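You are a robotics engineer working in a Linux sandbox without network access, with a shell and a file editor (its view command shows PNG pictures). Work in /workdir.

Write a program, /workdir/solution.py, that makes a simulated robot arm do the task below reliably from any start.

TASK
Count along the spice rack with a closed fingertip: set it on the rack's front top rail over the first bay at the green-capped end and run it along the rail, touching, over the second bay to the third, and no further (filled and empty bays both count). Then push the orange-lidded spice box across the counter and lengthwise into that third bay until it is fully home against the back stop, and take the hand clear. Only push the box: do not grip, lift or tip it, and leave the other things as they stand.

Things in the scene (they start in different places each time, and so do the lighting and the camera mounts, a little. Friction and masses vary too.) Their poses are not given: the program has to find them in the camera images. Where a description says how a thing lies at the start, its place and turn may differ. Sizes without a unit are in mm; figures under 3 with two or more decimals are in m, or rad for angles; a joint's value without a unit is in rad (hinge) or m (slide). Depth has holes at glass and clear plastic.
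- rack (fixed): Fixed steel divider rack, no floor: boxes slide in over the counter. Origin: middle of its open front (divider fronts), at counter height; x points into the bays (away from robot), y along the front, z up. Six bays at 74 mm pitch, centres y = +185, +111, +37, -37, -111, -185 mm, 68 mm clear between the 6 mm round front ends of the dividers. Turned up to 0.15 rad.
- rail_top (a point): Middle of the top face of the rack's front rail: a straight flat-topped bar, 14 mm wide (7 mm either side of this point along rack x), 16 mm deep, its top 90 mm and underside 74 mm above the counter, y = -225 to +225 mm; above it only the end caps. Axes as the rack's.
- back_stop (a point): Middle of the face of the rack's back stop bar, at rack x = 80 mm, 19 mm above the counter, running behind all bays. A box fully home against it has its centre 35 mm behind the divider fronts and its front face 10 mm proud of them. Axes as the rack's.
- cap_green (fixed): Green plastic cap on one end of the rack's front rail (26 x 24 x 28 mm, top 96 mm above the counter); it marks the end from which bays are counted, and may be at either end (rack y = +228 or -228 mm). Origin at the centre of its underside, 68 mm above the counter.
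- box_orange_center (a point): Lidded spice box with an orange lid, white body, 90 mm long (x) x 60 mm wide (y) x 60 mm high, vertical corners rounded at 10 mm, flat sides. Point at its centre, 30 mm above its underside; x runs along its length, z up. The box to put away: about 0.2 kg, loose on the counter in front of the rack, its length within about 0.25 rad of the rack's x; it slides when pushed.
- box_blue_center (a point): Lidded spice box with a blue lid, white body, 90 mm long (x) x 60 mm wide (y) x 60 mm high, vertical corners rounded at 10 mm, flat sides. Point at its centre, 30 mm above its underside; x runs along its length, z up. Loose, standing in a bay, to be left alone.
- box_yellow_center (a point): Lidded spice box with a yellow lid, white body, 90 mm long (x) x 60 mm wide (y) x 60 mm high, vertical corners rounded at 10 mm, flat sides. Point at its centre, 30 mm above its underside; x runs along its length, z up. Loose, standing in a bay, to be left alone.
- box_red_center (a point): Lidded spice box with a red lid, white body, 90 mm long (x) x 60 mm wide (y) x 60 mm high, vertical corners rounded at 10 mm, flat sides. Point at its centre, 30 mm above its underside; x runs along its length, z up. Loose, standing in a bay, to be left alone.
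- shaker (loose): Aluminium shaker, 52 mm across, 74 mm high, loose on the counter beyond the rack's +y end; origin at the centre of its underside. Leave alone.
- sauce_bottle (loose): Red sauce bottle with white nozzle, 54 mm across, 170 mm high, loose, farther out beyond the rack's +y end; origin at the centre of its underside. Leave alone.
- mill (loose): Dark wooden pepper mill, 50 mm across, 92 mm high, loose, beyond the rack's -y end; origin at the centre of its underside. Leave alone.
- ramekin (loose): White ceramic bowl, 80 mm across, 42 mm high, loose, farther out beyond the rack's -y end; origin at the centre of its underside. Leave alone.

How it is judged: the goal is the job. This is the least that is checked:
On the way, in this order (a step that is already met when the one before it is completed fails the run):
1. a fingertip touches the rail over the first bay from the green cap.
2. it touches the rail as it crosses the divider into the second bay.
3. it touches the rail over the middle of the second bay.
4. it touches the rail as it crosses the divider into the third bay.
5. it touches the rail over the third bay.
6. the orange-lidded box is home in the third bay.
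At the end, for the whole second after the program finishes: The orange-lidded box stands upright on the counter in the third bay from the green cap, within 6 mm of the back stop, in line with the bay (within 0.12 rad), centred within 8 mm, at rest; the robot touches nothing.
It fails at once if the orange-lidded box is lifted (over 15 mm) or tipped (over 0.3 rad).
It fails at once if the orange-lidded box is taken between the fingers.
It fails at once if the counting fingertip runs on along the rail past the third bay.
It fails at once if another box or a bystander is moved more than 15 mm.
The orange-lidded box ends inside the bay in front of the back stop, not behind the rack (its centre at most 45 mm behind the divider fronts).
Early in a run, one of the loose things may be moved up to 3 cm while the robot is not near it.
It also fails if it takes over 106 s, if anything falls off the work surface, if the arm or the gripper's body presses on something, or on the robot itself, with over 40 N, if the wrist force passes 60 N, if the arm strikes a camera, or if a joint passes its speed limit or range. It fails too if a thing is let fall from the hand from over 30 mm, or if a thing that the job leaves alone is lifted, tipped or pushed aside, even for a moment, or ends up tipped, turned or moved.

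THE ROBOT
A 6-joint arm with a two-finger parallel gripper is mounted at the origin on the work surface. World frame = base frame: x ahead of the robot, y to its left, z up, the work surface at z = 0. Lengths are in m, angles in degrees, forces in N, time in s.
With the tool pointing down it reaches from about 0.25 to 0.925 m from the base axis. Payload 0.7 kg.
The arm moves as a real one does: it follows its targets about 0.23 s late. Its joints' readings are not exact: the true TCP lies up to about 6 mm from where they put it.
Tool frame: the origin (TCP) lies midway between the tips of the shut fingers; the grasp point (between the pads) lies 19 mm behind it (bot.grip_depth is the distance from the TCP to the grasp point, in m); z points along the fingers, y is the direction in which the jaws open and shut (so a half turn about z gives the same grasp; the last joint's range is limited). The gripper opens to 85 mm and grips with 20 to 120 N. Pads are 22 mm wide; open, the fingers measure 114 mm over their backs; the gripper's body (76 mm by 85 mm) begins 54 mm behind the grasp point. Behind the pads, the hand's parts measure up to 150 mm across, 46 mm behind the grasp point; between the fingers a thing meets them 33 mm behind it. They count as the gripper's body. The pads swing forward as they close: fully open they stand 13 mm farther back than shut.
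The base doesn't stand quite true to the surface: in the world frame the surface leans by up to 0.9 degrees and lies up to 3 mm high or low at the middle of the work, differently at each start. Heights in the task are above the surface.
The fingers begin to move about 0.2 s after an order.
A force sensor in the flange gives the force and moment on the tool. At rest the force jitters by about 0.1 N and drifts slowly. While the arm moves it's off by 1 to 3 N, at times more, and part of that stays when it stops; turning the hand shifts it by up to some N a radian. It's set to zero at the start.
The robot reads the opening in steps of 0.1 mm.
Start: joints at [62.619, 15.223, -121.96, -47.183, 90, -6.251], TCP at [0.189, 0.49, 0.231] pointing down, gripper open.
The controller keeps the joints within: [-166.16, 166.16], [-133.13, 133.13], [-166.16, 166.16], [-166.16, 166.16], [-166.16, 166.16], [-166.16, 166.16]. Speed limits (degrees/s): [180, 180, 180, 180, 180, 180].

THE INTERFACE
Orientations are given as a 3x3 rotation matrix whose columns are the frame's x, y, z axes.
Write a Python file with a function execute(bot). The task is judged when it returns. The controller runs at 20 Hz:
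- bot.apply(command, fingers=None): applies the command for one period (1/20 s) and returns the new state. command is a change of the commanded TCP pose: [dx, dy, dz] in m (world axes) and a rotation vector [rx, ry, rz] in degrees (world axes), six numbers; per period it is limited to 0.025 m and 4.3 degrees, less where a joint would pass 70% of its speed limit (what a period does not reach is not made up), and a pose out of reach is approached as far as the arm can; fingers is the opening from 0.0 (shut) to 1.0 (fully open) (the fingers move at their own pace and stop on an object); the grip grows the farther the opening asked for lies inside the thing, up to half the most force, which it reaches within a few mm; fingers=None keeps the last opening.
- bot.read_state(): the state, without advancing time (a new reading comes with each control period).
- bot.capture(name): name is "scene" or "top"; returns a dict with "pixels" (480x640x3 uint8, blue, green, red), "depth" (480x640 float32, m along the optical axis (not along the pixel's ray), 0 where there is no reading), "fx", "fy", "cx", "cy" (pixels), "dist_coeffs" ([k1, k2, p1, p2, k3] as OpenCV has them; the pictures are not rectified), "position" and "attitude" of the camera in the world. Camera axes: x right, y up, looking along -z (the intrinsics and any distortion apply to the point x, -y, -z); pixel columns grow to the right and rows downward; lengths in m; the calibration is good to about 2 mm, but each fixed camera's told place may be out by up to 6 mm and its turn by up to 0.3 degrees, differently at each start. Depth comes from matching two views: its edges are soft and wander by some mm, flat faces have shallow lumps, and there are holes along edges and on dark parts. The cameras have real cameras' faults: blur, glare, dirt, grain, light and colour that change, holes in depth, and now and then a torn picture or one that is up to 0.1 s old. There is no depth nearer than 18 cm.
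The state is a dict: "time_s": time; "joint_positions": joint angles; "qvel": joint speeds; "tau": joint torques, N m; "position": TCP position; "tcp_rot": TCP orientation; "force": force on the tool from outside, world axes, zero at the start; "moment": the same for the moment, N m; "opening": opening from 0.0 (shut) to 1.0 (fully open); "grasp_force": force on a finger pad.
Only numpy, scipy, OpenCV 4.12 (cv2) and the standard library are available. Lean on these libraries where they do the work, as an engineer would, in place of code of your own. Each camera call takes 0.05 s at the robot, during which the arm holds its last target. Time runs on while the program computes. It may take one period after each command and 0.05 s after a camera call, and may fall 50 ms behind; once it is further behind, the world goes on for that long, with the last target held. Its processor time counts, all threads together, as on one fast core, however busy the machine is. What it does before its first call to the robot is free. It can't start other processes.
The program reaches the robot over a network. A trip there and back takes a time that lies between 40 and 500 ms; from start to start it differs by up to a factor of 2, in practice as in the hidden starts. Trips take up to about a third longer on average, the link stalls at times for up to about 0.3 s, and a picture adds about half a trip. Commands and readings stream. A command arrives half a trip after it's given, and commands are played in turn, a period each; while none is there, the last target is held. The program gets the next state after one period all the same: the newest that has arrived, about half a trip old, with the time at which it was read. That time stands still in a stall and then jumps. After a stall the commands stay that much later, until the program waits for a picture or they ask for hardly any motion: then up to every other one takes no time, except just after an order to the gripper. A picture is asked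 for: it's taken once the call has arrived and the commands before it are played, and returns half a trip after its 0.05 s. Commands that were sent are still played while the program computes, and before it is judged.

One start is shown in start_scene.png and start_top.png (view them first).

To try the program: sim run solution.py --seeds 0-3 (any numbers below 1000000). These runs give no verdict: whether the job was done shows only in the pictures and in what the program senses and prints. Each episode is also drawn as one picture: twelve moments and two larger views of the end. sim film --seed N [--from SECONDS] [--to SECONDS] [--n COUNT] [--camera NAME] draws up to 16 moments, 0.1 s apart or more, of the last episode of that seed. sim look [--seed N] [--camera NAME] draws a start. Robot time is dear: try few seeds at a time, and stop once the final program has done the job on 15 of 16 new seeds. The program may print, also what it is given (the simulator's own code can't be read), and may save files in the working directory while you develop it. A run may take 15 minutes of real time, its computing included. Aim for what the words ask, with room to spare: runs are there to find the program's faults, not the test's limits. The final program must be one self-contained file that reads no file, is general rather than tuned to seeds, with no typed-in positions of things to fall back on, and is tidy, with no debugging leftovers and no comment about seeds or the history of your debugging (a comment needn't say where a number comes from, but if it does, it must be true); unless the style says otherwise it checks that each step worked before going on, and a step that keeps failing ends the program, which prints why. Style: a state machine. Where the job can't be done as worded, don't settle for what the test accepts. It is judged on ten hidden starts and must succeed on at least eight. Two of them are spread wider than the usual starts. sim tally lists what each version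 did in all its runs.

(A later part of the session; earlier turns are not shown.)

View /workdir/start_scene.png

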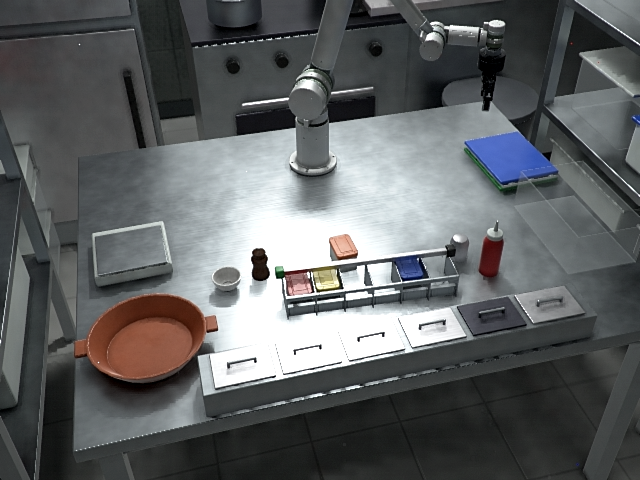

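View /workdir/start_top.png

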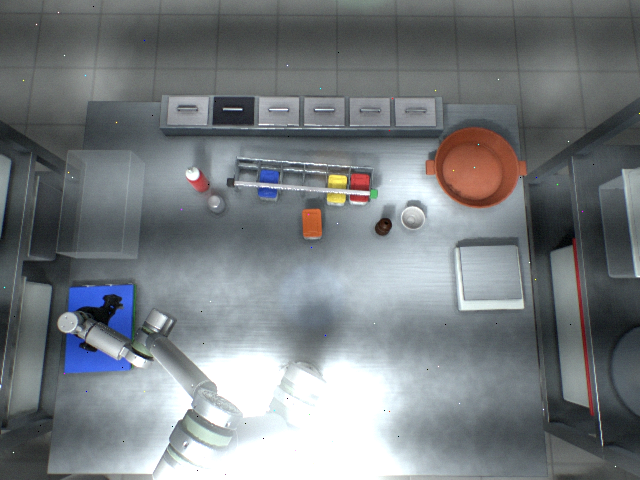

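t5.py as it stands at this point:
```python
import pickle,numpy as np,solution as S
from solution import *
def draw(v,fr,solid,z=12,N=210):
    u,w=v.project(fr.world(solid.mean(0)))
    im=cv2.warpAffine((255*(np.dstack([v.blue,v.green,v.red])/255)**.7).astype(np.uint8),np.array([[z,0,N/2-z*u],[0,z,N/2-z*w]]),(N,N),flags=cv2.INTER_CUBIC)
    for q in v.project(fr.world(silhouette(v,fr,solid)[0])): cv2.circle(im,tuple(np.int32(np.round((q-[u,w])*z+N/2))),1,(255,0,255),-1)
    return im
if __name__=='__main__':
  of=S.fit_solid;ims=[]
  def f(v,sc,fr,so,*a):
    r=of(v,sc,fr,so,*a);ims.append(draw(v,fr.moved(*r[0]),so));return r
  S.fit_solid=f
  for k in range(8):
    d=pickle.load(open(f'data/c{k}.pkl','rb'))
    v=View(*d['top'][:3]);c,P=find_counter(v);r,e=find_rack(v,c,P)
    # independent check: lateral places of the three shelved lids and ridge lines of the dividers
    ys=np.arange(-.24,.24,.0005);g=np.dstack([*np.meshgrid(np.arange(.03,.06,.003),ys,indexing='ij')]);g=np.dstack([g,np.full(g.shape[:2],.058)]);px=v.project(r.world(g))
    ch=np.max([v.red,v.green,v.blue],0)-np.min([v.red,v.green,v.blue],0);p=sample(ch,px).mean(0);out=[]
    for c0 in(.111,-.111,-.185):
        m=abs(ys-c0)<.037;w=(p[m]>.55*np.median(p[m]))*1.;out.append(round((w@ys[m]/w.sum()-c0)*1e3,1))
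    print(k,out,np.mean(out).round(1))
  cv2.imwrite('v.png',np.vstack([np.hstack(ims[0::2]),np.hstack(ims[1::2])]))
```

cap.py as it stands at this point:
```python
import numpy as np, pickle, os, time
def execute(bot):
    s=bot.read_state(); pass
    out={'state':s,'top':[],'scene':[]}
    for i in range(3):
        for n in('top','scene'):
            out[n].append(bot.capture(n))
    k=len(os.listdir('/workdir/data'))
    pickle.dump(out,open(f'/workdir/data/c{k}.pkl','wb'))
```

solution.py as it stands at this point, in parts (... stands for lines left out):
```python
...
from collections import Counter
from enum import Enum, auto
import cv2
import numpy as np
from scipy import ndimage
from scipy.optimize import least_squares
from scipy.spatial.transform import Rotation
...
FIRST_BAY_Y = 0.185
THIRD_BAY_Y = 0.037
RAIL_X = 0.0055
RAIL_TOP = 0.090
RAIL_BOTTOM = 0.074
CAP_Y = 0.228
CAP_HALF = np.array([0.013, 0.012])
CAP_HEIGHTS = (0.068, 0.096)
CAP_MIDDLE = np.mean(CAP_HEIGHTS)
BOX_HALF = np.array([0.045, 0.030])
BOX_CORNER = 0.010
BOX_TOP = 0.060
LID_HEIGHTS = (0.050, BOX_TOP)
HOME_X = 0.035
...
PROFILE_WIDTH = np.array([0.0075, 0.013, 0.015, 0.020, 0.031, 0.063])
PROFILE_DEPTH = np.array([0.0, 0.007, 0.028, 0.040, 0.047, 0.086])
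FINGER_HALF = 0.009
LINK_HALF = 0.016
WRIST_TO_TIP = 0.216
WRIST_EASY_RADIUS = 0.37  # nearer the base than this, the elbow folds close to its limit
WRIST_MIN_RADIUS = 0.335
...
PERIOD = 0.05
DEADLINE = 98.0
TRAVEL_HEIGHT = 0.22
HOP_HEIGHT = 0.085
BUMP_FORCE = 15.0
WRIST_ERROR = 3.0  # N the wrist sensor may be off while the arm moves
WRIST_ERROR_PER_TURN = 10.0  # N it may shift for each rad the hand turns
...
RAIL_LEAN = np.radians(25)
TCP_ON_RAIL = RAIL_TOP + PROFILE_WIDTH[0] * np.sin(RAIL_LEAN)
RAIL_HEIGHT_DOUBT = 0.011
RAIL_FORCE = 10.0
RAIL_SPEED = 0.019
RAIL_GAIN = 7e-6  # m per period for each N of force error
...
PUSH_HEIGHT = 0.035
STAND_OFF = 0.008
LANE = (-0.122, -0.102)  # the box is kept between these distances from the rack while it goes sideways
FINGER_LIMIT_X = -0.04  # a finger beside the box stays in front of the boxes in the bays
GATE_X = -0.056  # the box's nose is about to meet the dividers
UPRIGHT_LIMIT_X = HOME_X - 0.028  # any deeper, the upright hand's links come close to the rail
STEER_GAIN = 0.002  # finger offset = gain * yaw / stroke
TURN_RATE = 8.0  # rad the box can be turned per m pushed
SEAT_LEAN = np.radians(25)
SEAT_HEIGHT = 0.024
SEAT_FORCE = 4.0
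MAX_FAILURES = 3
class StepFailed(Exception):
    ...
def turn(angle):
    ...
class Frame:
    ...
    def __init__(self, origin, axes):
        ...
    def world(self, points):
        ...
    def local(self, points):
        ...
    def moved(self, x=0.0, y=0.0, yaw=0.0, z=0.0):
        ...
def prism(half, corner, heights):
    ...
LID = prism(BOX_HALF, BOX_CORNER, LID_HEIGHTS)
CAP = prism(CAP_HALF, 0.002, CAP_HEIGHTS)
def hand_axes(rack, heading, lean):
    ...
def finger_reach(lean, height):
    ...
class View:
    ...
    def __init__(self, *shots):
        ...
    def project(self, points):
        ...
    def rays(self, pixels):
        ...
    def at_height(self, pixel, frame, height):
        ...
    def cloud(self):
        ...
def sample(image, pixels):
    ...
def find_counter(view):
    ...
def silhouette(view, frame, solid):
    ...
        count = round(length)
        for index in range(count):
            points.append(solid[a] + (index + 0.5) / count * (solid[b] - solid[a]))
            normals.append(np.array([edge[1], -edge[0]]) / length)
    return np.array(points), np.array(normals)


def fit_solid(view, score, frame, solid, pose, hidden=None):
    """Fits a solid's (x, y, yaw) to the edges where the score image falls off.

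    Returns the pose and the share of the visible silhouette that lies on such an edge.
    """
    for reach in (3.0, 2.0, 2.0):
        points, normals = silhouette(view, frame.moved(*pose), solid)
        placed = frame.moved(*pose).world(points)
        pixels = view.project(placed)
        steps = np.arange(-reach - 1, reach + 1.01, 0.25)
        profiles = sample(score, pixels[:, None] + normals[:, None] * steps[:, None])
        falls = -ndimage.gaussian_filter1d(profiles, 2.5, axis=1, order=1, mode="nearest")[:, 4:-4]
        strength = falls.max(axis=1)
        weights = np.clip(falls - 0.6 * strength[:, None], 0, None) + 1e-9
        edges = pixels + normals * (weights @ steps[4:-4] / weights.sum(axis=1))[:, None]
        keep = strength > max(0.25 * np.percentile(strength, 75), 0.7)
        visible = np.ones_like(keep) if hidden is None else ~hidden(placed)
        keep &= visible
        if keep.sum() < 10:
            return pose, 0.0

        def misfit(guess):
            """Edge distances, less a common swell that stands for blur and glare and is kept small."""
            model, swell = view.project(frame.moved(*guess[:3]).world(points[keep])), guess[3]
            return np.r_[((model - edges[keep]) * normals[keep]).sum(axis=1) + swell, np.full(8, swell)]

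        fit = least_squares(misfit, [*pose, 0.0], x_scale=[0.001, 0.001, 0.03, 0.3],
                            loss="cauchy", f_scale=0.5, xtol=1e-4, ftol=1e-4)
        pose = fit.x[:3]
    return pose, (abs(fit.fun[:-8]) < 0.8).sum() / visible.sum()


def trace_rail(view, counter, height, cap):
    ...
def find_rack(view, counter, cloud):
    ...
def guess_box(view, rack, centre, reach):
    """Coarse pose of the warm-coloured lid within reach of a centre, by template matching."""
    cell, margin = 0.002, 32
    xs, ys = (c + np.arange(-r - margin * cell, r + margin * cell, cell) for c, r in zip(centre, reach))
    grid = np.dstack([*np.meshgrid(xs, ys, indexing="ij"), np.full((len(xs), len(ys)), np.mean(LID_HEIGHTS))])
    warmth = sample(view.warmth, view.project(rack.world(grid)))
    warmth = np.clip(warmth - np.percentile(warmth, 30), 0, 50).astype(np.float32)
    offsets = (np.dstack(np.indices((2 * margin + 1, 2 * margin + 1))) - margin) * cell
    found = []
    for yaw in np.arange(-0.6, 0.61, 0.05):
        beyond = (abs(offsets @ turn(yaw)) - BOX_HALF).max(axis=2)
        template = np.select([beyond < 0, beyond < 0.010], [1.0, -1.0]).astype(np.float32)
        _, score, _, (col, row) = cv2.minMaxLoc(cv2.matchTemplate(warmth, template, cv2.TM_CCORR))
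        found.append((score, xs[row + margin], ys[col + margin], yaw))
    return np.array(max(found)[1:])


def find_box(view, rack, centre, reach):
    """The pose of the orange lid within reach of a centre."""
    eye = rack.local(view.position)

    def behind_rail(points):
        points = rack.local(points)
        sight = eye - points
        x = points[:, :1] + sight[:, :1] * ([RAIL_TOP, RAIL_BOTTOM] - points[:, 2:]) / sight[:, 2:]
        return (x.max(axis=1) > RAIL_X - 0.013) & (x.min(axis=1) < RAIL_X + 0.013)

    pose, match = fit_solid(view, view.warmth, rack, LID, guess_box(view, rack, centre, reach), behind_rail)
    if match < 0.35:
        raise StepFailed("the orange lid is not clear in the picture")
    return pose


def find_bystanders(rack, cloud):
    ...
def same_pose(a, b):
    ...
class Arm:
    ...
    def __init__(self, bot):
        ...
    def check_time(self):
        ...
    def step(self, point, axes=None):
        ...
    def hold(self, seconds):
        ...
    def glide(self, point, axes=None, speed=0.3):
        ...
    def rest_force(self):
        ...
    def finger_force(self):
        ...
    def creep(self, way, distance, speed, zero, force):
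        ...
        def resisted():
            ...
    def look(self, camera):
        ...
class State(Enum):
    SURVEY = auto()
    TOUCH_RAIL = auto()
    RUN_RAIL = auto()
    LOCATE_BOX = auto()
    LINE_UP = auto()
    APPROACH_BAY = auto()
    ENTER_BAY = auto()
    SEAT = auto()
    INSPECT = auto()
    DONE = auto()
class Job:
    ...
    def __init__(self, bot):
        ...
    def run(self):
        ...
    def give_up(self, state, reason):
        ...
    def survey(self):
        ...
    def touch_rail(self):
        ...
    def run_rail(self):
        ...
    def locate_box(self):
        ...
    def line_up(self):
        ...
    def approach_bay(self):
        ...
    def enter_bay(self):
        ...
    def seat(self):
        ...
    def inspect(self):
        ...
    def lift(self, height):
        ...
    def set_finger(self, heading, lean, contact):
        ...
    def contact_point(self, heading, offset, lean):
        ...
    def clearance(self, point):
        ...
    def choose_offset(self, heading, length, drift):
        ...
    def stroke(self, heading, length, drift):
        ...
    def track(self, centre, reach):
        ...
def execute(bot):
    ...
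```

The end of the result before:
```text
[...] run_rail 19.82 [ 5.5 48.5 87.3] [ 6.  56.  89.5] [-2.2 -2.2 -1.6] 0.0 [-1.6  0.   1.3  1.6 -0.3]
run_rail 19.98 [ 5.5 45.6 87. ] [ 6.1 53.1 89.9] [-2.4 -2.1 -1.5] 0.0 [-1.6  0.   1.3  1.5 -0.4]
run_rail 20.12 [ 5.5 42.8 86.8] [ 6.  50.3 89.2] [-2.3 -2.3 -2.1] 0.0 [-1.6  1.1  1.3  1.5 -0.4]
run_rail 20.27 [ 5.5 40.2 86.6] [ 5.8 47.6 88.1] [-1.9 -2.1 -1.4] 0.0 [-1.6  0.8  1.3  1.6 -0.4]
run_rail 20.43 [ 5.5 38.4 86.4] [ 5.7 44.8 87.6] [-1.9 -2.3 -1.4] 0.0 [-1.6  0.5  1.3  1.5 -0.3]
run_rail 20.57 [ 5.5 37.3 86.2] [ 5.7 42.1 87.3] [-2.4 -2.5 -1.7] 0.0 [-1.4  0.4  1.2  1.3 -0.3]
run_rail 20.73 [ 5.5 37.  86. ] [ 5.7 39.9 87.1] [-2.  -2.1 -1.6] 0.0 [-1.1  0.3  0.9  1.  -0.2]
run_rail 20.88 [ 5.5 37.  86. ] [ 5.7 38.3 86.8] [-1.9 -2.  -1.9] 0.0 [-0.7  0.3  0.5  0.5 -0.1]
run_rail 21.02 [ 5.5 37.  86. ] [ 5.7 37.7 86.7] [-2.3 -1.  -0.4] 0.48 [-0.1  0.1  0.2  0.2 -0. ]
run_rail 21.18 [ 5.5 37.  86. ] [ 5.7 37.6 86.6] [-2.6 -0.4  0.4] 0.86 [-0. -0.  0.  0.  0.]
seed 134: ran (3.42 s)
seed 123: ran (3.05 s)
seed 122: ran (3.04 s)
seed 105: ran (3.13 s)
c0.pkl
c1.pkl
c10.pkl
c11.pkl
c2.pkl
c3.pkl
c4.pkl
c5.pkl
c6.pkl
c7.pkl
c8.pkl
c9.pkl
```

```bash
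cd /workdir; cat > kin.py <<'E'
import numpy as np,pickle
from scipy.spatial.transform import Rotation as R
from scipy.optimize import least_squares
h,a,b,o,c,d=.255,.461,.344,.057,.167,.216
def ik(p,Rm):
    z=Rm[:,2];w=p-d*z;r=np.hypot(*w[:2]);q1=np.arctan2(w[1],w[0])-np.arcsin(o/r)
    Z=R.from_euler('z',-q1).as_matrix();w=Z@w;z=Z@z
    a4=np.arctan2(-z[2],z[0]);a4=np.pi-a4 if False else np.arctan2(-z[2],-z[0])
    q5=np.arcsin(z[1])
    px=w[0]-c*np.sin(a4);pz=w[2]-h-c*np.cos(a4)
    a4=np.pi-a4 if False else a4
    return q1,px,pz,a4,q5
def IK(p,Rm):
    z=Rm[:,2];w=p-d*z;r=np.hypot(*w[:2]);q1=np.arctan2(w[1],w[0])-np.arcsin(o/r)
    Z=R.from_euler('z',-q1).as_matrix();w=Z@w;z=Z@z
    a4=np.arctan2(-z[2],z[0])          # tool down -> 90 deg, leaning back -> less
    px=w[0]-c*np.sin(a4);pz=w[2]-h-c*np.cos(a4)
    q3=-np.arccos((px*px+pz*pz-a*a-b*b)/(2*a*b));q2=np.arctan2(px,pz)-np.arctan2(b*np.sin(-q3),a+b*np.cos(q3))
    return np.degrees([q1,q2,q3,a4-(q2-q3),np.pi/2+np.arcsin(z[1])])
if __name__=='__main__':
  np.set_printoptions(suppress=True,precision=2,linewidth=200)
  L=pickle.load(open('logs/r566_-158.pkl','rb'))[0]
  for t,p,s in L[100:400:100]: print(IK(s['position'],s['tcp_rot']),s['joint_positions'])
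  from solution import Frame,hand_axes
  rng=np.random.default_rng(0)
  cases=[(Frame([x,y,0],R.from_euler('z',w).as_matrix()),e) for x in(.5,.58,.66) for y in(-.19,-.08,0,.08,.19) for w in(-.2,0,.2) for e in(1,-1)]
  for l0,l1,p0,p1,y0,y1 in[(25,25,0,0,0,0),(10,35,0,0,0,0),(15,45,0,0,0,0),(25,45,0,0,0,0),(40,10,0,0,0,0),(45,25,0,0,0,0),(25,25,4,-4,0,0),(25,25,-4,4,0,0),(25,25,-6,6,0,0),(0,0,-5,5,0,0),(0,0,5,-5,0,0),(0,0,0,0,0,0)]:
    D=[]
    for r,e in cases:
        Q=[]
        for t in np.linspace(0,1,12):
            A=R.from_rotvec(-r.axes[:,1]*np.radians(p0+t*(p1-p0))).as_matrix()@hand_axes(r,e*np.pi/2,np.radians(l0+t*(l1-l0)))
            Q.append(IK(r.world([0,e*(.185-.148*t),.093]),A))
        D.append(np.diff(Q,axis=0)*11)
    D=np.array(D);rev=(D.max(1)>0)&(D.min(1)<0)
    print((l0,l1,p0,p1),'min',D.min((0,1)),'max',D.max((0,1)),'reversing',rev.mean(0))
E
python3 kin.py
```

```text
[ -11.37   34.76 -122.34  -60.98  113.48] [ -11.38   34.74 -122.33  -60.95  113.48  -16.1 ]
[ -11.42   36.82 -122.66  -63.36  113.47] [ -11.43   36.8  -122.66  -63.33  113.47  -16.12]
[ -17.96   36.57 -119.91  -57.21  113.2 ] [ -17.97   36.55 -119.9   -57.18  113.2   -23.53]
(25, 25, 0, 0) min [-17.32  -7.2  -17.42  -9.33  -3.5 ] max [17.64  5.65 15.91 19.11  3.04] reversing [0.   0.19 0.28 0.14 0.29]
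(10, 35, 0, 0) min [-28.53  -7.08 -30.72 -45.45 -28.51] max [29.14 11.79 31.53 48.07 28.34] reversing [0.   0.57 0.47 0.57 0.  ]
(15, 45, 0, 0) min [-30.07  -4.95 -30.75 -51.75 -34.59] max [30.96 17.48 39.73 59.91 34.43] reversing [0.   0.4  0.53 0.53 0.  ]
(25, 45, 0, 0) min [-25.11  -4.5  -23.49 -36.74 -24.81] max [25.68 13.56 33.46 47.85 24.34] reversing [0.   0.4  0.46 0.39 0.  ]
(40, 10, 0, 0) min [ -6.85 -21.78 -16.75 -22.69 -30.25] max [ 6.98  5.32  3.89 34.45 30.25] reversing [0.   0.26 0.16 0.21 0.  ]
(45, 25, 0, 0) min [-10.79 -17.46 -19.1   -9.92 -21.31] max [10.93  2.82  7.63 29.46 21.24] reversing [0.   0.14 0.21 0.13 0.  ]
(25, 25, 4, -4) min [-17.4   -8.72 -14.83  -0.79  -9.72] max [18.1   7.19 22.23 35.98  8.48] reversing [0.   0.29 0.3  0.01 0.39]
(25, 25, -4, 4) min [-17.81  -7.06 -21.29 -18.53  -2.28] max [17.48  4.84 11.32  6.74  3.1 ] reversing [0.   0.37 0.26 0.22 0.92]
(25, 25, -6, 6) min [-18.29  -7.22 -23.54 -25.81  -4.74] max [17.87  4.9   9.19  1.75  6.18] reversing [0.   0.66 0.19 0.02 0.78]
(0, 0, -5, 5) min [-18.5  -10.64 -29.22 -28.42  -6.85] max [18.44  6.19  6.23 -6.72  7.91] reversing [0.   0.53 0.17 0.   0.47]
(0, 0, 5, -5) min [-18.    -8.21 -14.69  -1.68  -8.4 ] max [19.15  5.02 18.78 28.15  7.36] reversing [0.   0.32 0.36 0.02 0.47]
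(0, 0, 0, 0) min [-17.89  -8.72 -21.13 -12.41   0.  ] max [18.27  4.29 11.62  8.55  0.  ] reversing [0.   0.24 0.24 0.24 0.  ]
```

```bash
cd /workdir; cat > kin2.py <<'E'
from kin import *
from solution import Frame,hand_axes
import itertools
np.set_printoptions(suppress=True,precision=1,linewidth=200)
cases=[(x,y,w,e) for x in(.5,.58,.66) for y in(-.19,-.1,0,.1,.19) for w in(-.2,0,.2) for e in(1,-1)]
ls=(10,20,30,40);res=[]
for x,y,w,e in cases:
    r=Frame([x,y,0],R.from_euler('z',w).as_matrix());o_={}
    for l0,l1 in itertools.product(ls,ls):
        Q=[IK(r.world([0,e*(.185-.148*t),.093]),hand_axes(r,e*np.pi/2,np.radians(l0+t*(l1-l0)))) for t in np.linspace(0,1,9)]
        o_[l0,l1]=np.diff(Q,axis=0)*8
    bp=max(o_,key=lambda k:o_[k][:,1].min());bn=max(o_,key=lambda k:-o_[k][:,1].max())
    res.append((o_[bp][:,1].min(),-o_[bn][:,1].max()))
    k=bp if res[-1][0]>res[-1][1] else bn
    if x==.58: print(x,y,w,e,bp,round(res[-1][0],1),bn,round(res[-1][1],1),'| j3',o_[k][[0,-1],2],'j4',o_[k][[0,-1],3])
res=np.array(res);print(np.sort(res.max(1))[:20],np.sort(res[:,1])[:30],(res[:,0]>1.5).mean())
E
python3 kin2.py
```

```text
0.58 -0.19 -0.2 1 (20, 40) -0.5 (40, 20) 1.4 | j3 [1.4 2.5] j4 [9.8 0.6]
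0.58 -0.19 -0.2 -1 (10, 40) 0.7 (40, 20) 6.2 | j3 [-5.5 -0.5] j4 [21.4 12. ]
0.58 -0.19 0 1 (20, 40) 0.7 (40, 20) -1.0 | j3 [ 6.9 21.8] j4 [19.6 38.9]
0.58 -0.19 0 -1 (20, 40) 0.1 (40, 20) 8.7 | j3 [-11.   -3.9] j4 [20.9 15.2]
0.58 -0.19 0.2 1 (30, 40) 3.0 (40, 20) -3.0 | j3 [15.1 24. ] j4 [25.6 29.3]
0.58 -0.19 0.2 -1 (20, 40) -0.6 (40, 10) 10.9 | j3 [-15.4  -3.5] j4 [30.8 25.6]
0.58 -0.1 -0.2 1 (10, 40) -0.9 (40, 20) 3.5 | j3 [-1.4  0.9] j4 [15.2  4.5]
0.58 -0.1 -0.2 -1 (10, 40) 1.8 (40, 20) 4.5 | j3 [-1.6  1.7] j4 [20.8  9.4]
0.58 -0.1 0 1 (10, 40) -0.3 (40, 20) 0.8 | j3 [2.2 3.1] j4 [ 8.5 -0.6]
0.58 -0.1 0 -1 (20, 40) 1.0 (40, 20) 7.2 | j3 [-7.1 -1.4] j4 [22.2 13.6]
0.58 -0.1 0.2 1 (20, 40) 0.7 (40, 20) -1.5 | j3 [ 8.9 23.7] j4 [22.9 40.3]
0.58 -0.1 0.2 -1 (20, 40) 0.6 (40, 20) 9.7 | j3 [-12.4  -4.8] j4 [20.9 16.4]
0.58 0 -0.2 1 (20, 40) -1.2 (40, 20) 5.9 | j3 [-5.5 -1.4] j4 [19.   8.7]
0.58 0 -0.2 -1 (10, 40) 2.3 (40, 20) 2.2 | j3 [-1.6 16.8] j4 [-2.5 40.1]
0.58 0 0 1 (10, 40) -0.7 (40, 30) 3.2 | j3 [-1.1  3. ] j4 [15.3  9.8]
0.58 0 0 -1 (10, 40) 1.9 (40, 20) 5.0 | j3 [-2.4  1.3] j4 [21.6 10.3]
0.58 0 0.2 1 (10, 40) -0.3 (40, 20) 0.5 | j3 [2.6 3.3] j4 [ 7.6 -1.4]
0.58 0 0.2 -1 (20, 40) 1.2 (40, 20) 7.8 | j3 [-7.9 -1.8] j4 [22.5 14.3]
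0.58 0.1 -0.2 1 (20, 40) -1.4 (40, 20) 8.1 | j3 [-10.1  -4. ] j4 [19.7 11.9]
0.58 0.1 -0.2 -1 (10, 40) 2.4 (40, 20) -0.2 | j3 [ 6.5 25.6] j4 [11.2 48.8]
0.58 0.1 0 1 (20, 40) -1.1 (40, 20) 5.5 | j3 [-4.7 -1. ] j4 [18.3  7.9]
0.58 0.1 0 -1 (10, 40) 2.2 (40, 20) 2.5 | j3 [1.8 3.5] j4 [17.6  6. ]
0.58 0.1 0.2 1 (10, 40) -0.7 (40, 20) 2.7 | j3 [-0.1  1.6] j4 [13.5  3. ]
0.58 0.1 0.2 -1 (10, 40) 1.6 (40, 20) 5.3 | j3 [-3.2  0.9] j4 [21.6 10.8]
0.58 0.19 -0.2 1 (20, 40) -2.3 (40, 20) 9.6 | j3 [-14.   -6.6] j4 [18.6 13.8]
0.58 0.19 -0.2 -1 (20, 40) 2.9 (40, 20) -2.1 | j3 [14.4 28.3] j4 [25.5 42.4]
0.58 0.19 0 1 (20, 40) -1.8 (40, 20) 7.2 | j3 [-8.7 -3.3] j4 [19.  10.6]
0.58 0.19 0 -1 (10, 40) 2.4 (40, 20) 0.3 | j3 [ 4.4 23.1] j4 [ 7.4 45.4]
0.58 0.19 0.2 1 (20, 40) -1.3 (40, 20) 4.5 | j3 [-3.4 -0.3] j4 [16.6  6.4]
0.58 0.19 0.2 -1 (10, 40) 1.8 (40, 20) 3.0 | j3 [0.7 2.9] j4 [18.   6.9]
[-0.9 -0.7  0.5  0.5  0.6  0.6  0.7  0.7  0.8  1.2  1.2  1.4  1.4  1.4  1.4  1.5  1.8  1.9  1.9  2. ] [-3.3 -3.  -2.9 -2.1 -2.1 -2.  -1.6 -1.6 -1.5 -1.2 -1.  -0.9 -0.7 -0.2  0.1  0.1  0.3  0.5  0.5  0.6  0.6  0.8  1.2  1.3  1.4  1.4  1.4  1.4  1.9  1.9] 0.3111111111111111
```

```bash
cd /workdir; cat > an8.py <<'E'
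from kin import *
import glob,sys
np.set_printoptions(suppress=True,precision=2,linewidth=200)
for f in sys.argv[1:]:
    L=pickle.load(open(f,'rb'))[0]
    i0=next(i for i,l in enumerate(L) if l[0]=='run_rail');i1=next(i for i in range(i0,len(L)) if L[i][0]!='run_rail')
    from solution import Frame,hand_axes
    _,_,o_,ax=pickle.load(open(f,'rb'));r=Frame(o_,ax);e=np.sign(r.local(L[i0][1])[1]);A=hand_axes(r,e*np.pi/2,np.radians(25))
    print(f)
    for i in list(range(i0-25,i0,25))+list(range(i0,i1,6 if len(sys.argv)==2 else 25)):
        s=L[i][2];qc=IK(L[i-7][1],A);print('  ',round(s['time_s'],1),'cmd-meas',(qc-s['joint_positions'][:5])[1:4],'q2',round(s['joint_positions'][1],3),'v',s['qvel'][1:4],'tau',s['tau'][1:4],'pad',round(2*s['grasp_force'],1))
E
python3 an8.py logs/r566*; python3 an8.py logs/r624* logs/r598* logs/r525* logs/r536* logs/r614*
```

```text
logs/r566_-158.pkl
   11.2 cmd-meas [0.08 0.02 0.03] q2 36.549 v [ 0.41 -0.06 -0.51] tau [-13.57   1.62  -3.46] pad 0.0
   12.5 cmd-meas [0.17 0.05 0.08] q2 36.903 v [ 0.01  0.04 -0.  ] tau [-9.21  2.   -3.19] pad 10.5
   12.8 cmd-meas [0.17 0.05 0.08] q2 36.903 v [-0.01  0.01  0.03] tau [-9.25  2.07 -3.13] pad 10.6
   13.1 cmd-meas [0.14 0.12 0.26] q2 36.908 v [-0.02  0.34 -0.14] tau [-10.47   3.59  -1.89] pad 7.3
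   13.4 cmd-meas [0.09 0.28 0.57] q2 36.903 v [0.01 0.01 1.02] tau [-12.58   7.    -0.14] pad 9.0
   13.7 cmd-meas [0.06 0.37 0.6 ] q2 36.899 v [-0.02  0.59  1.53] tau [-13.93   8.22  -0.02] pad 15.4
   14.0 cmd-meas [0.02 0.38 0.63] q2 36.896 v [-0.05  0.7   1.6 ] tau [-16.18   8.32   0.11] pad 19.6
   14.3 cmd-meas [-0.06  0.38  0.66] q2 36.893 v [0.   0.81 1.8 ] tau [-19.47   8.18   0.28] pad 23.1
   14.6 cmd-meas [-0.12  0.37  0.67] q2 36.862 v [-0.17  0.85  2.  ] tau [-21.64   7.9    0.33] pad 21.8
   14.9 cmd-meas [-0.16  0.36  0.66] q2 36.796 v [-0.29  0.87  2.07] tau [-22.92   7.94   0.22] pad 19.3
   15.2 cmd-meas [-0.18  0.37  0.63] q2 36.728 v [-0.22  0.8   2.02] tau [-23.76   8.16   0.07] pad 17.7
   15.5 cmd-meas [-0.19  0.39  0.61] q2 36.674 v [-0.17  0.85  1.91] tau [-24.36   8.46  -0.07] pad 16.5
   15.8 cmd-meas [-0.2   0.4   0.59] q2 36.629 v [-0.11  0.9   1.93] tau [-24.89   8.7   -0.2 ] pad 15.6
   16.1 cmd-meas [-0.21  0.41  0.57] q2 36.596 v [-0.04  0.96  1.92] tau [-25.31   8.93  -0.3 ] pad 15.0
   16.4 cmd-meas [-0.22  0.42  0.55] q2 36.572 v [-0.07  0.92  1.91] tau [-25.68   9.14  -0.38] pad 14.3
   16.7 cmd-meas [-0.22  0.43  0.54] q2 36.556 v [-0.04  0.98  1.86] tau [-26.03   9.28  -0.46] pad 13.7
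   17.0 cmd-meas [-0.23  0.44  0.53] q2 36.548 v [-0.02  0.99  1.8 ] tau [-26.31   9.47  -0.53] pad 13.3
   17.3 cmd-meas [-0.23  0.45  0.52] q2 36.547 v [-0.01  1.03  1.75] tau [-26.48   9.59  -0.59] pad 12.8
   17.6 cmd-meas [-0.23  0.45  0.51] q2 36.548 v [0.01 1.04 1.79] tau [-26.4    9.74  -0.66] pad 11.9
   17.9 cmd-meas [-0.22  0.46  0.5 ] q2 36.549 v [0.02 1.11 1.79] tau [-25.94   9.9   -0.73] pad 10.6
   18.2 cmd-meas [-0.2   0.47  0.48] q2 36.551 v [0.02 1.12 1.88] tau [-24.95  10.1   -0.84] pad 8.8
   18.5 cmd-meas [-0.16  0.48  0.46] q2 36.553 v [0.06 1.16 1.83] tau [-23.33  10.33  -0.94] pad 6.6
   18.8 cmd-meas [-0.11  0.46  0.38] q2 36.555 v [0.01 2.21 3.27] tau [-23.39  11.02  -1.13] pad 4.2
   19.1 cmd-meas [-0.05  0.18  0.17] q2 36.559 v [-0.02  1.7   1.85] tau [-28.78  10.99  -1.27] pad 0.0
   19.4 cmd-meas [0.05 0.11 0.13] q2 36.559 v [-0.01  1.36  1.6 ] tau [-29.24  11.11  -1.25] pad 0.0
   19.7 cmd-meas [0.16 0.1  0.12] q2 36.56 v [-0.02  1.27  1.55] tau [-24.09  11.18  -1.27] pad 0.0
   20.0 cmd-meas [0.27 0.09 0.11] q2 36.559 v [0.04 1.33 1.49] tau [-13.11  11.21  -1.27] pad 0.0
   20.3 cmd-meas [0.14 0.1  0.11] q2 36.814 v [0.76 1.32 1.6 ] tau [-14.77  11.26  -1.25] pad 0.0
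   20.6 cmd-meas [0.1  0.1  0.11] q2 36.982 v [0.43 1.19 1.32] tau [-14.77  11.24  -1.24] pad 0.0
   20.9 cmd-meas [0.09 0.08 0.09] q2 37.089 v [0.27 0.53 0.49] tau [-14.85  11.23  -1.25] pad 0.0
   21.2 cmd-meas [0.09 0.05 0.04] q2 37.128 v [-0.01  0.03  0.03] tau [-14.12  11.39  -1.31] pad 1.7
logs/r624_122.pkl
   10.3 cmd-meas [0.06 0.01 0.03] q2 42.333 v [ 0.35 -0.01 -0.39] tau [-16.33   2.58  -3.59] pad 0.0
   11.5 cmd-meas [0.14 0.03 0.08] q2 42.638 v [-0.    0.01  0.02] tau [-11.96   2.83  -3.25] pad 9.1
   12.8 cmd-meas [0.01 0.15 0.58] q2 42.631 v [-0.05 -0.    0.7 ] tau [-16.48   6.19   0.94] pad 13.1
   14.0 cmd-meas [-0.19  0.11  0.68] q2 42.469 v [-0.31  0.37  1.56] tau [-24.27   5.26   1.48] pad 17.5
   15.3 cmd-meas [-0.22  0.18  0.6 ] q2 42.174 v [-0.23  0.48  1.57] tau [-25.79   6.51   0.9 ] pad 15.4
   16.5 cmd-meas [-0.24  0.22  0.54] q2 41.977 v [-0.13  0.6   1.57] tau [-26.89   7.39   0.52] pad 13.9
   17.8 cmd-meas [-0.26  0.26  0.49] q2 41.875 v [-0.03  0.7   1.63] tau [-27.69   8.1    0.25] pad 12.9
   19.0 cmd-meas [-0.26  0.29  0.45] q2 41.861 v [-0.03  0.87  1.66] tau [-27.93   8.74   0.01] pad 11.8
   20.3 cmd-meas [-0.22  0.28  0.32] q2 41.864 v [ 0.   -0.02  0.19] tau [-26.15   9.47  -0.31] pad 9.2
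logs/r598_-47.pkl
   11.2 cmd-meas [0.08 0.01 0.02] q2 39.758 v [ 0.38 -0.03 -0.51] tau [-14.98   2.24  -3.52] pad 0.0
   12.4 cmd-meas [0.17 0.04 0.08] q2 40.078 v [-0.02  0.02  0.01] tau [-10.12   2.68  -3.22] pad 10.8
   13.7 cmd-meas [-0.05  0.1   0.67] q2 40.075 v [-0.01  0.    0.85] tau [-19.17   4.02   0.23] pad 12.3
   14.9 cmd-meas [-0.18  0.24  0.78] q2 39.786 v [-0.32  0.26  1.58] tau [-23.75   6.67   0.81] pad 17.6
   16.2 cmd-meas [-0.21  0.3   0.7 ] q2 39.437 v [-0.25  0.41  1.56] tau [-25.32   7.79   0.31] pad 15.2
   17.4 cmd-meas [-0.23  0.35  0.65] q2 39.197 v [-0.17  0.56  1.63] tau [-26.38   8.57  -0.04] pad 13.5
   18.7 cmd-meas [-0.24  0.39  0.61] q2 39.058 v [-0.03  0.69  1.5 ] tau [-27.11   9.18  -0.29] pad 12.5
   19.9 cmd-meas [-0.24  0.42  0.58] q2 39.016 v [0.04 0.81 1.68] tau [-27.57   9.64  -0.46] pad 11.9
   21.2 cmd-meas [-0.23  0.38  0.44] q2 39.018 v [-0.01  0.03 -0.01] tau [-26.93  10.01  -0.66] pad 9.9
logs/r525_-67.pkl
   10.2 cmd-meas [0.06 0.03 0.05] q2 40.486 v [ 0.47 -0.01 -0.51] tau [-13.73   0.56  -3.65] pad 0.0
   11.4 cmd-meas [0.15 0.07 0.13] q2 40.925 v [ 0.07  0.01 -0.13] tau [-9.75  1.25 -2.96] pad 9.6
   12.7 cmd-meas [-0.18 -0.16  0.69] q2 40.923 v [-0.03 -0.19  0.26] tau [-24.29  -3.18   0.78] pad 11.7
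   13.9 cmd-meas [-0.24 -0.2   0.74] q2 40.335 v [-0.51 -0.29  1.18] tau [-25.33  -3.69   1.05] pad 12.3
   15.2 cmd-meas [-0.25 -0.17  0.7 ] q2 39.694 v [-0.47 -0.16  1.38] tau [-25.54  -3.27   0.82] pad 11.9
   16.4 cmd-meas [-0.25 -0.15  0.68] q2 39.09 v [-0.45 -0.02  1.54] tau [-25.64  -2.81   0.69] pad 11.7
   17.7 cmd-meas [-0.23 -0.02  0.71] q2 38.5 v [-0.44 -0.03  1.53] tau [-24.8    0.24   0.93] pad 12.9
   18.9 cmd-meas [-0.2   0.23  0.73] q2 37.903 v [-0.46  0.29  1.81] tau [-23.66   5.19   1.06] pad 15.1
   20.2 cmd-meas [-0.22  0.25  0.64] q2 37.536 v [-0.03  0.05  0.03] tau [-24.68   5.8    0.7 ] pad 13.1
logs/r536_58.pkl
   11.3 cmd-meas [0.08 0.02 0.02] q2 41.933 v [ 0.41 -0.11 -0.51] tau [-14.58   1.05  -3.66] pad 0.0
   12.5 cmd-meas [0.16 0.05 0.12] q2 42.345 v [ 0.05 -0.06 -0.27] tau [-10.14   1.73  -2.93] pad 10.1
   13.8 cmd-meas [-0.22 -0.23  0.65] q2 42.346 v [-0.01 -0.42  0.03] tau [-25.75  -3.12   0.4 ] pad 10.9
   15.0 cmd-meas [-0.27 -0.24  0.75] q2 41.784 v [-0.49 -0.55  0.85] tau [-26.38  -3.48   0.95] pad 11.2
   16.3 cmd-meas [-0.28 -0.22  0.74] q2 41.179 v [-0.44 -0.38  1.12] tau [-26.37  -3.15   0.83] pad 11.1
   17.5 cmd-meas [-0.28 -0.2   0.73] q2 40.598 v [-0.44 -0.21  1.18] tau [-26.38  -2.84   0.7 ] pad 11.0
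   18.8 cmd-meas [-0.28 -0.17  0.71] q2 40.052 v [-0.44 -0.01  1.21] tau [-26.39  -2.53   0.61] pad 10.9
   20.0 cmd-meas [-0.27 -0.1   0.73] q2 39.533 v [-0.45  0.    1.4 ] tau [-25.97  -0.94   0.68] pad 11.5
   21.3 cmd-meas [-0.22  0.05  0.68] q2 39.161 v [-0.03 -0.07  0.17] tau [-25.06   2.16   0.95] pad 12.7
logs/r614_-42.pkl
   10.7 cmd-meas [0.05 0.   0.04] q2 43.324 v [ 0.37 -0.06 -0.45] tau [-16.81   2.49  -3.61] pad 0.0
   11.9 cmd-meas [0.13 0.03 0.09] q2 43.626 v [ 0.03 -0.01 -0.1 ] tau [-12.75   2.85  -3.31] pad 8.4
   13.2 cmd-meas [-0.17 -0.18  0.6 ] q2 43.62 v [ 0.01 -0.31  0.07] tau [-26.52  -1.01   0.21] pad 12.5
   14.4 cmd-meas [-0.24 -0.21  0.69] q2 43.101 v [-0.48 -0.37  0.86] tau [-27.77  -1.53   0.63] pad 12.6
   15.7 cmd-meas [-0.24 -0.18  0.66] q2 42.561 v [-0.38 -0.29  0.91] tau [-27.93  -1.18   0.48] pad 12.3
   16.9 cmd-meas [-0.25 -0.15  0.64] q2 42.081 v [-0.39 -0.18  1.13] tau [-28.16  -0.78   0.28] pad 11.9
   18.2 cmd-meas [-0.25 -0.12  0.62] q2 41.666 v [-0.34  0.03  1.12] tau [-28.3   -0.29   0.17] pad 11.6
   19.4 cmd-meas [-0.22  0.03  0.66] q2 41.276 v [-0.33 -0.08  1.34] tau [-27.06   2.96   0.42] pad 13.4
   20.7 cmd-meas [-0.19  0.23  0.67] q2 40.998 v [-0.05  0.02 -0.  ] tau [-26.04   6.94   0.71] pad 14.7
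```

```bash
cd /workdir; cp solution.py s_v2.py; python3 - <<'E'
s=open('solution.py').read()
def R(a,b):
    global s
    assert s.count(a)==1,a
    s=s.replace(a,b)
R("""        keep = strength > max(0.25 * np.percentile(strength, 75), 0.7)
        visible = np.ones_like(keep) if hidden is None else ~hidden(placed)
        keep &= visible
""","""        visible = np.ones(len(points), bool) if hidden is None else ~hidden(placed)
        keep = visible & (strength > max(0.2 * np.percentile(strength, 75), 0.5))
        # A shadow's edge on the solid falls off too, but not down to the level of the surroundings.
        ground, top = np.percentile(profiles[:, -1], 30), np.percentile(profiles[:, 0], 70)
        keep &= profiles[:, -1] < ground + outside * (top - ground)
""")
R("def fit_solid(view, score, frame, solid, pose, hidden=None):","def fit_solid(view, score, frame, solid, pose, hidden=None, outside=np.inf):")
R("""    for reach in (3.0, 2.0, 2.0):
""","""    start = np.array(pose)
    for reach in (3.0, 2.0, 2.0):
""")
R("""            return np.r_[((model - edges[keep]) * normals[keep]).sum(axis=1) + swell, np.full(8, swell)]
""","""            distances = ((model - edges[keep]) * normals[keep]).sum(axis=1) + swell
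            return np.r_[distances, np.full(8, swell), (guess[:3] - start) / [0.01, 0.01, 0.3]]
""")
R("abs(fit.fun[:-8])","abs(fit.fun[:keep.sum()])")
R("""    offsets = (np.dstack(np.indices((2 * margin + 1, 2 * margin + 1))) - margin) * cell
    found = []
    for yaw in np.arange(-0.6, 0.61, 0.05):
        beyond = (abs(offsets @ turn(yaw)) - BOX_HALF).max(axis=2)
        template = np.select([beyond < 0, beyond < 0.010], [1.0, -1.0]).astype(np.float32)
        _, score, _, (col, row) = cv2.minMaxLoc(cv2.matchTemplate(warmth, template, cv2.TM_CCORR))
        found.append((score, xs[row + margin], ys[col + margin], yaw))
    return np.array(max(found)[1:])
""","""    eye = rack.local(view.position)
    found = []
    for yaw in np.arange(-0.6, 0.61, 0.05):
        lid = np.c_[LID[:, :2] @ turn(yaw).T + centre, LID[:, 2]]
        outline = eye[:2] + (lid - eye)[:, :2] * (height - eye[2]) / (lid - eye)[:, 2:] - centre
        inside = np.zeros((2 * margin + 1, 2 * margin + 1), np.float32)
        cv2.fillConvexPoly(inside, cv2.convexHull(np.int32(np.round(outline[:, ::-1] / cell + margin))), 1.0)
        template = 2 * inside - cv2.dilate(inside, np.ones((9, 9)))
        _, score, _, (col, row) = cv2.minMaxLoc(cv2.matchTemplate(warmth, template, cv2.TM_CCORR))
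        found.append((score, xs[row + margin], ys[col + margin], yaw))
    return np.array(max(found)[1:])
""")
R("cell, margin = 0.002, 32","cell, margin, height = 0.002, 36, np.mean(LID_HEIGHTS)")
R("np.full((len(xs), len(ys)), np.mean(LID_HEIGHTS))","np.full((len(xs), len(ys)), height)")
R("""    warmth = np.clip(warmth - np.percentile(warmth, 30), 0, 50).astype(np.float32)
""","""    warmth = ndimage.median_filter(warmth - np.percentile(warmth, 30), 3)
    level = np.percentile(warmth, 98)
    warmth = np.clip(warmth, 0.15 * level, 0.5 * level).astype(np.float32) - 0.15 * level
""")
R("guess_box(view, rack, centre, reach), behind_rail)","guess_box(view, rack, centre, reach), behind_rail, 0.3)")
open('solution.py','w').write(s)
E
cat > replay.py <<'E'
import pickle,sys,numpy as np,solution as S,time
from solution import *
from t5 import draw
np.set_printoptions(suppress=True,precision=1,linewidth=200)
ims=[];of=S.fit_solid
def f(*a,**k):
    r=of(*a,**k);M.append(r[1]);G.append(np.array(a[4]));return r
S.fit_solid=f;M=[];G=[]
for k,lg in((8,'r598_-47'),(9,'r615_-31'),(10,'r614_-42'),(11,'r624_122'),(2,'r536_58'),(0,'r525_-67')):
    d=pickle.load(open(f'data/c{k}.pkl','rb'));shots=pickle.load(open(f'logs/{lg}.pkl','rb'))[1]
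    v=View(*d['top'][:3]);c,P=find_counter(v);r,e=find_rack(v,c,P);b=find_box(v,r,(-.13,0),(.08,.21));s=find_box(View(d['scene'][0]),r,b[:2],(.045,.03));rs=r.moved(*(s-b)[:2]);print(lg,b*[1e3,1e3,57.3],(s-b)*[1e3,1e3,57.3])
    for t,n,px,out in shots:
        if out is None: continue
        v=View({**d[n][0],'pixels':px});fr=r if n=='top' else rs
        cen=v.at_height(out.mean(0),fr,.055) if k!=8 or t!='line_up' else np.array([-.099,v.at_height(out.mean(0),fr,.055)[1]])
        t0=time.time()
        try: p=find_box(v,fr,*(((-.01,e*.037),(.07,.02)) if n=='top' else (cen,(.02,.02))))
        except StepFailed: print('FAIL');p=G[-1]
        print('   ',t,G[-1]*[1e3,1e3,57.3],p*[1e3,1e3,57.3],round(M[-1],2),round(time.time()-t0,3));ims.append(draw(v,fr.moved(*p),LID,3.4,168))
while len(ims)%10: ims.append(ims[0]*0)
cv2.imwrite('v.png',np.vstack([np.hstack(ims[i:i+10]) for i in range(0,len(ims),10)]))
E
python3 replay.py
```

View /workdir/v.png

```text
r598_-47 [-99.1  16.9   1.6] [-1.3  8.9  0.1]
    locate_box [-100.    16.6    2.9] [-99.   16.7   1.8] 1.0 0.028
    line_up [-93.   28.3  -2.9] [-93.9  26.4   0.1] 0.66 0.027
    line_up [-79.   46.2 -31.5] [-77.7  43.6 -30.7] 0.58 0.036
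    line_up [-83.   47.9  -8.6] [-71.8  47.3  -5.8] 0.38 0.034
    line_up [-103.    37.6    8.6] [-102.8   40.2    5.5] 0.77 0.026
    line_up [-105.    33.5    8.6] [-105.6   35.4    2.7] 0.78 0.027
    approach_bay [-91.6  36.7   0. ] [-91.6  36.8  -1. ] 0.77 0.027
    approach_bay [-75.9  37.1   2.9] [-69.8  37.3   0.9] 0.87 0.028
    approach_bay [-75.4  36.6   2.9] [-57.7  37.4   2. ] 0.82 0.029
    inspect [34. 37.  0.] [34.2 37.2  0.2] 1.0 0.033
r615_-31 [-110.2   59.4    3.6] [-11.8   3.4  -0.4]
    locate_box [-109.8   59.4    0. ] [-110.3   59.4    3.3] 1.0 0.03
    line_up [-112.1   30.6    0. ] [-112.6   30.6   -3.2] 0.79 0.029
    line_up [-111.5   -8.1    0. ] [-112.   -10.1   -1.7] 0.82 0.029
    line_up [-108.5  -36.9    0. ] [-110.8  -36.9   -1.3] 0.62 0.028
    approach_bay [-91.1 -35.2   2.9] [-86.3 -37.2  -0.6] 1.0 0.03
    approach_bay [-73.5 -34.7   2.9] [-64.7 -36.6   0.1] 1.0 0.031
    approach_bay [-69.4 -34.5   5.7] [-56.6 -36.4   1.2] 1.0 0.031
    inspect [ 34.  -33.   -2.9] [ 33.3 -34.8  -0. ] 0.97 0.033
r614_-42 [-116.    85.7    8.1] [12.4  6.3  0.2]
    locate_box [-115.    85.4    8.6] [-116.    85.7    8.3] 1.0 0.028
    line_up [-117.2   66.4    2.9] [-117.7   66.4    1.9] 0.79 0.025
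    line_up [-117.7   36.9    0. ] [-118.2   36.9    0.2] 0.81 0.025
    approach_bay [-102.6   37.2    0. ] [-103.7   37.2    0.1] 0.95 0.026
    approach_bay [-88.4  37.    0. ] [-81.7  37.1   0.1] 0.95 0.027
    approach_bay [-78.1  36.8   0. ] [-59.3  36.8   0.2] 1.0 0.027
    inspect [34.  37.  -2.9] [31.6 36.6 -0.7] 1.0 0.032
r624_122 [-103.3  -33.3    4.1] [-26.6  -6.    0.5]
    locate_box [-103.7  -33.     8.6] [-103.2  -33.1    4.2] 1.0 0.028
    line_up [-102.9  -33.6    8.6] [-102.5  -33.7    4.3] 0.86 0.028
    line_up [-101.7  -35.6    8.6] [-102.1  -33.6    3.7] 0.74 0.026
    line_up [-102.7  -39.     8.6] [-103.2  -37.     1.5] 0.7 0.028
    approach_bay [-84.6 -39.    0. ] [-79.4 -38.9  -0.2] 0.84 0.028
    approach_bay [-76.1 -37.7   0. ] [-57.3 -37.9  -0. ] 0.81 0.029
    inspect [ 32.  -37.   -2.9] [ 32.7 -37.2  -2.2] 0.81 0.03
r536_58 [-107.9  -58.1   13.8] [ 12.5 -12.1  -0.4]
    locate_box [-107.2  -58.     8.6] [-108.2  -58.    13.5] 1.0 0.028
    line_up [-103.9  -45.5    8.6] [-104.1  -45.4    7.4] 0.77 0.03
    line_up [-100.   -38.     5.7] [-103.3  -37.7    6.3] 0.74 0.029
    line_up [-99.3 -35.    5.7] [-102.9  -34.8    6.3] 0.7 0.03
    line_up [-100.2  -32.3    5.7] [-102.1  -32.1    6. ] 0.7 0.029
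    line_up [-102.7  -32.8    8.6] [-103.7  -32.4    5.9] 1.0 0.028
    line_up [-104.6  -32.1    5.7] [-103.6  -31.7    5.7] 0.89 0.028
    line_up [-104.7  -32.5    8.6] [-103.7  -32.2    6.3] 1.0 0.028
    line_up [-106.6  -38.2    8.6] [-105.6  -37.8    5.1] 0.98 0.029
    line_up [-106.7  -38.9    8.6] [-105.7  -38.5    4.5] 1.0 0.028
    line_up [-107.6  -43.3    8.6] [-106.6  -40.9    4.6] 0.98 0.029
    line_up [-105.6  -41.7    2.9] [-106.5  -41.3    3.1] 0.8 0.029
    line_up [-105.5  -41.6    2.9] [-106.4  -41.2    2.9] 0.77 0.029
    line_up [-103.   -41.5    5.7] [-105.9  -41.1    2.4] 0.74 0.03
    line_up [-101.8  -36.4    0. ] [-105.   -38.1    2.7] 0.69 0.031
    approach_bay [-92.6 -39.8   2.9] [-91.7 -39.8  -0.4] 0.89 0.029
    approach_bay [-75.7 -39.7  -5.7] [-70.5 -39.6  -2.6] 0.89 0.029
    approach_bay [-79.1 -40.4   2.9] [-61.  -39.8  -1.6] 0.77 0.032
    inspect [ 34.  -35.   -2.9] [ 34.8 -35.7  -1.3] 1.0 0.033
r525_-67 [-97.6 125.6   4.6] [-17.5   4.5   0.1]
    locate_box [-98.7 125.6   5.7] [-97.8 125.6   4.9] 1.0 0.027
    line_up [-100.6  112.2    5.7] [-99.8 114.1   2.3] 0.76 0.03
    line_up [-104.5   71.9    0. ] [-103.    73.8   -0.8] 0.82 0.028
    line_up [-105.    31.1    5.7] [-105.5   33.1    0.1] 0.84 0.028
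    line_up [-108.    -9.9    5.7] [-108.5   -7.9    0.4] 0.85 0.027
    line_up [-109.4  -39.1    5.7] [-109.9  -37.1   -0.2] 0.82 0.028
    approach_bay [-95.8 -35.7   0. ] [-96.3 -35.7  -1. ] 0.92 0.028
    approach_bay [-79.4 -36.1   5.7] [-74.  -36.1   0.6] 0.98 0.029
    approach_bay [-79.  -36.4   5.7] [-59.6 -36.3   1.5] 0.96 0.031
    inspect [ 34.  -37.    2.9] [ 35.1 -37.2   0.4] 1.0 0.035
```

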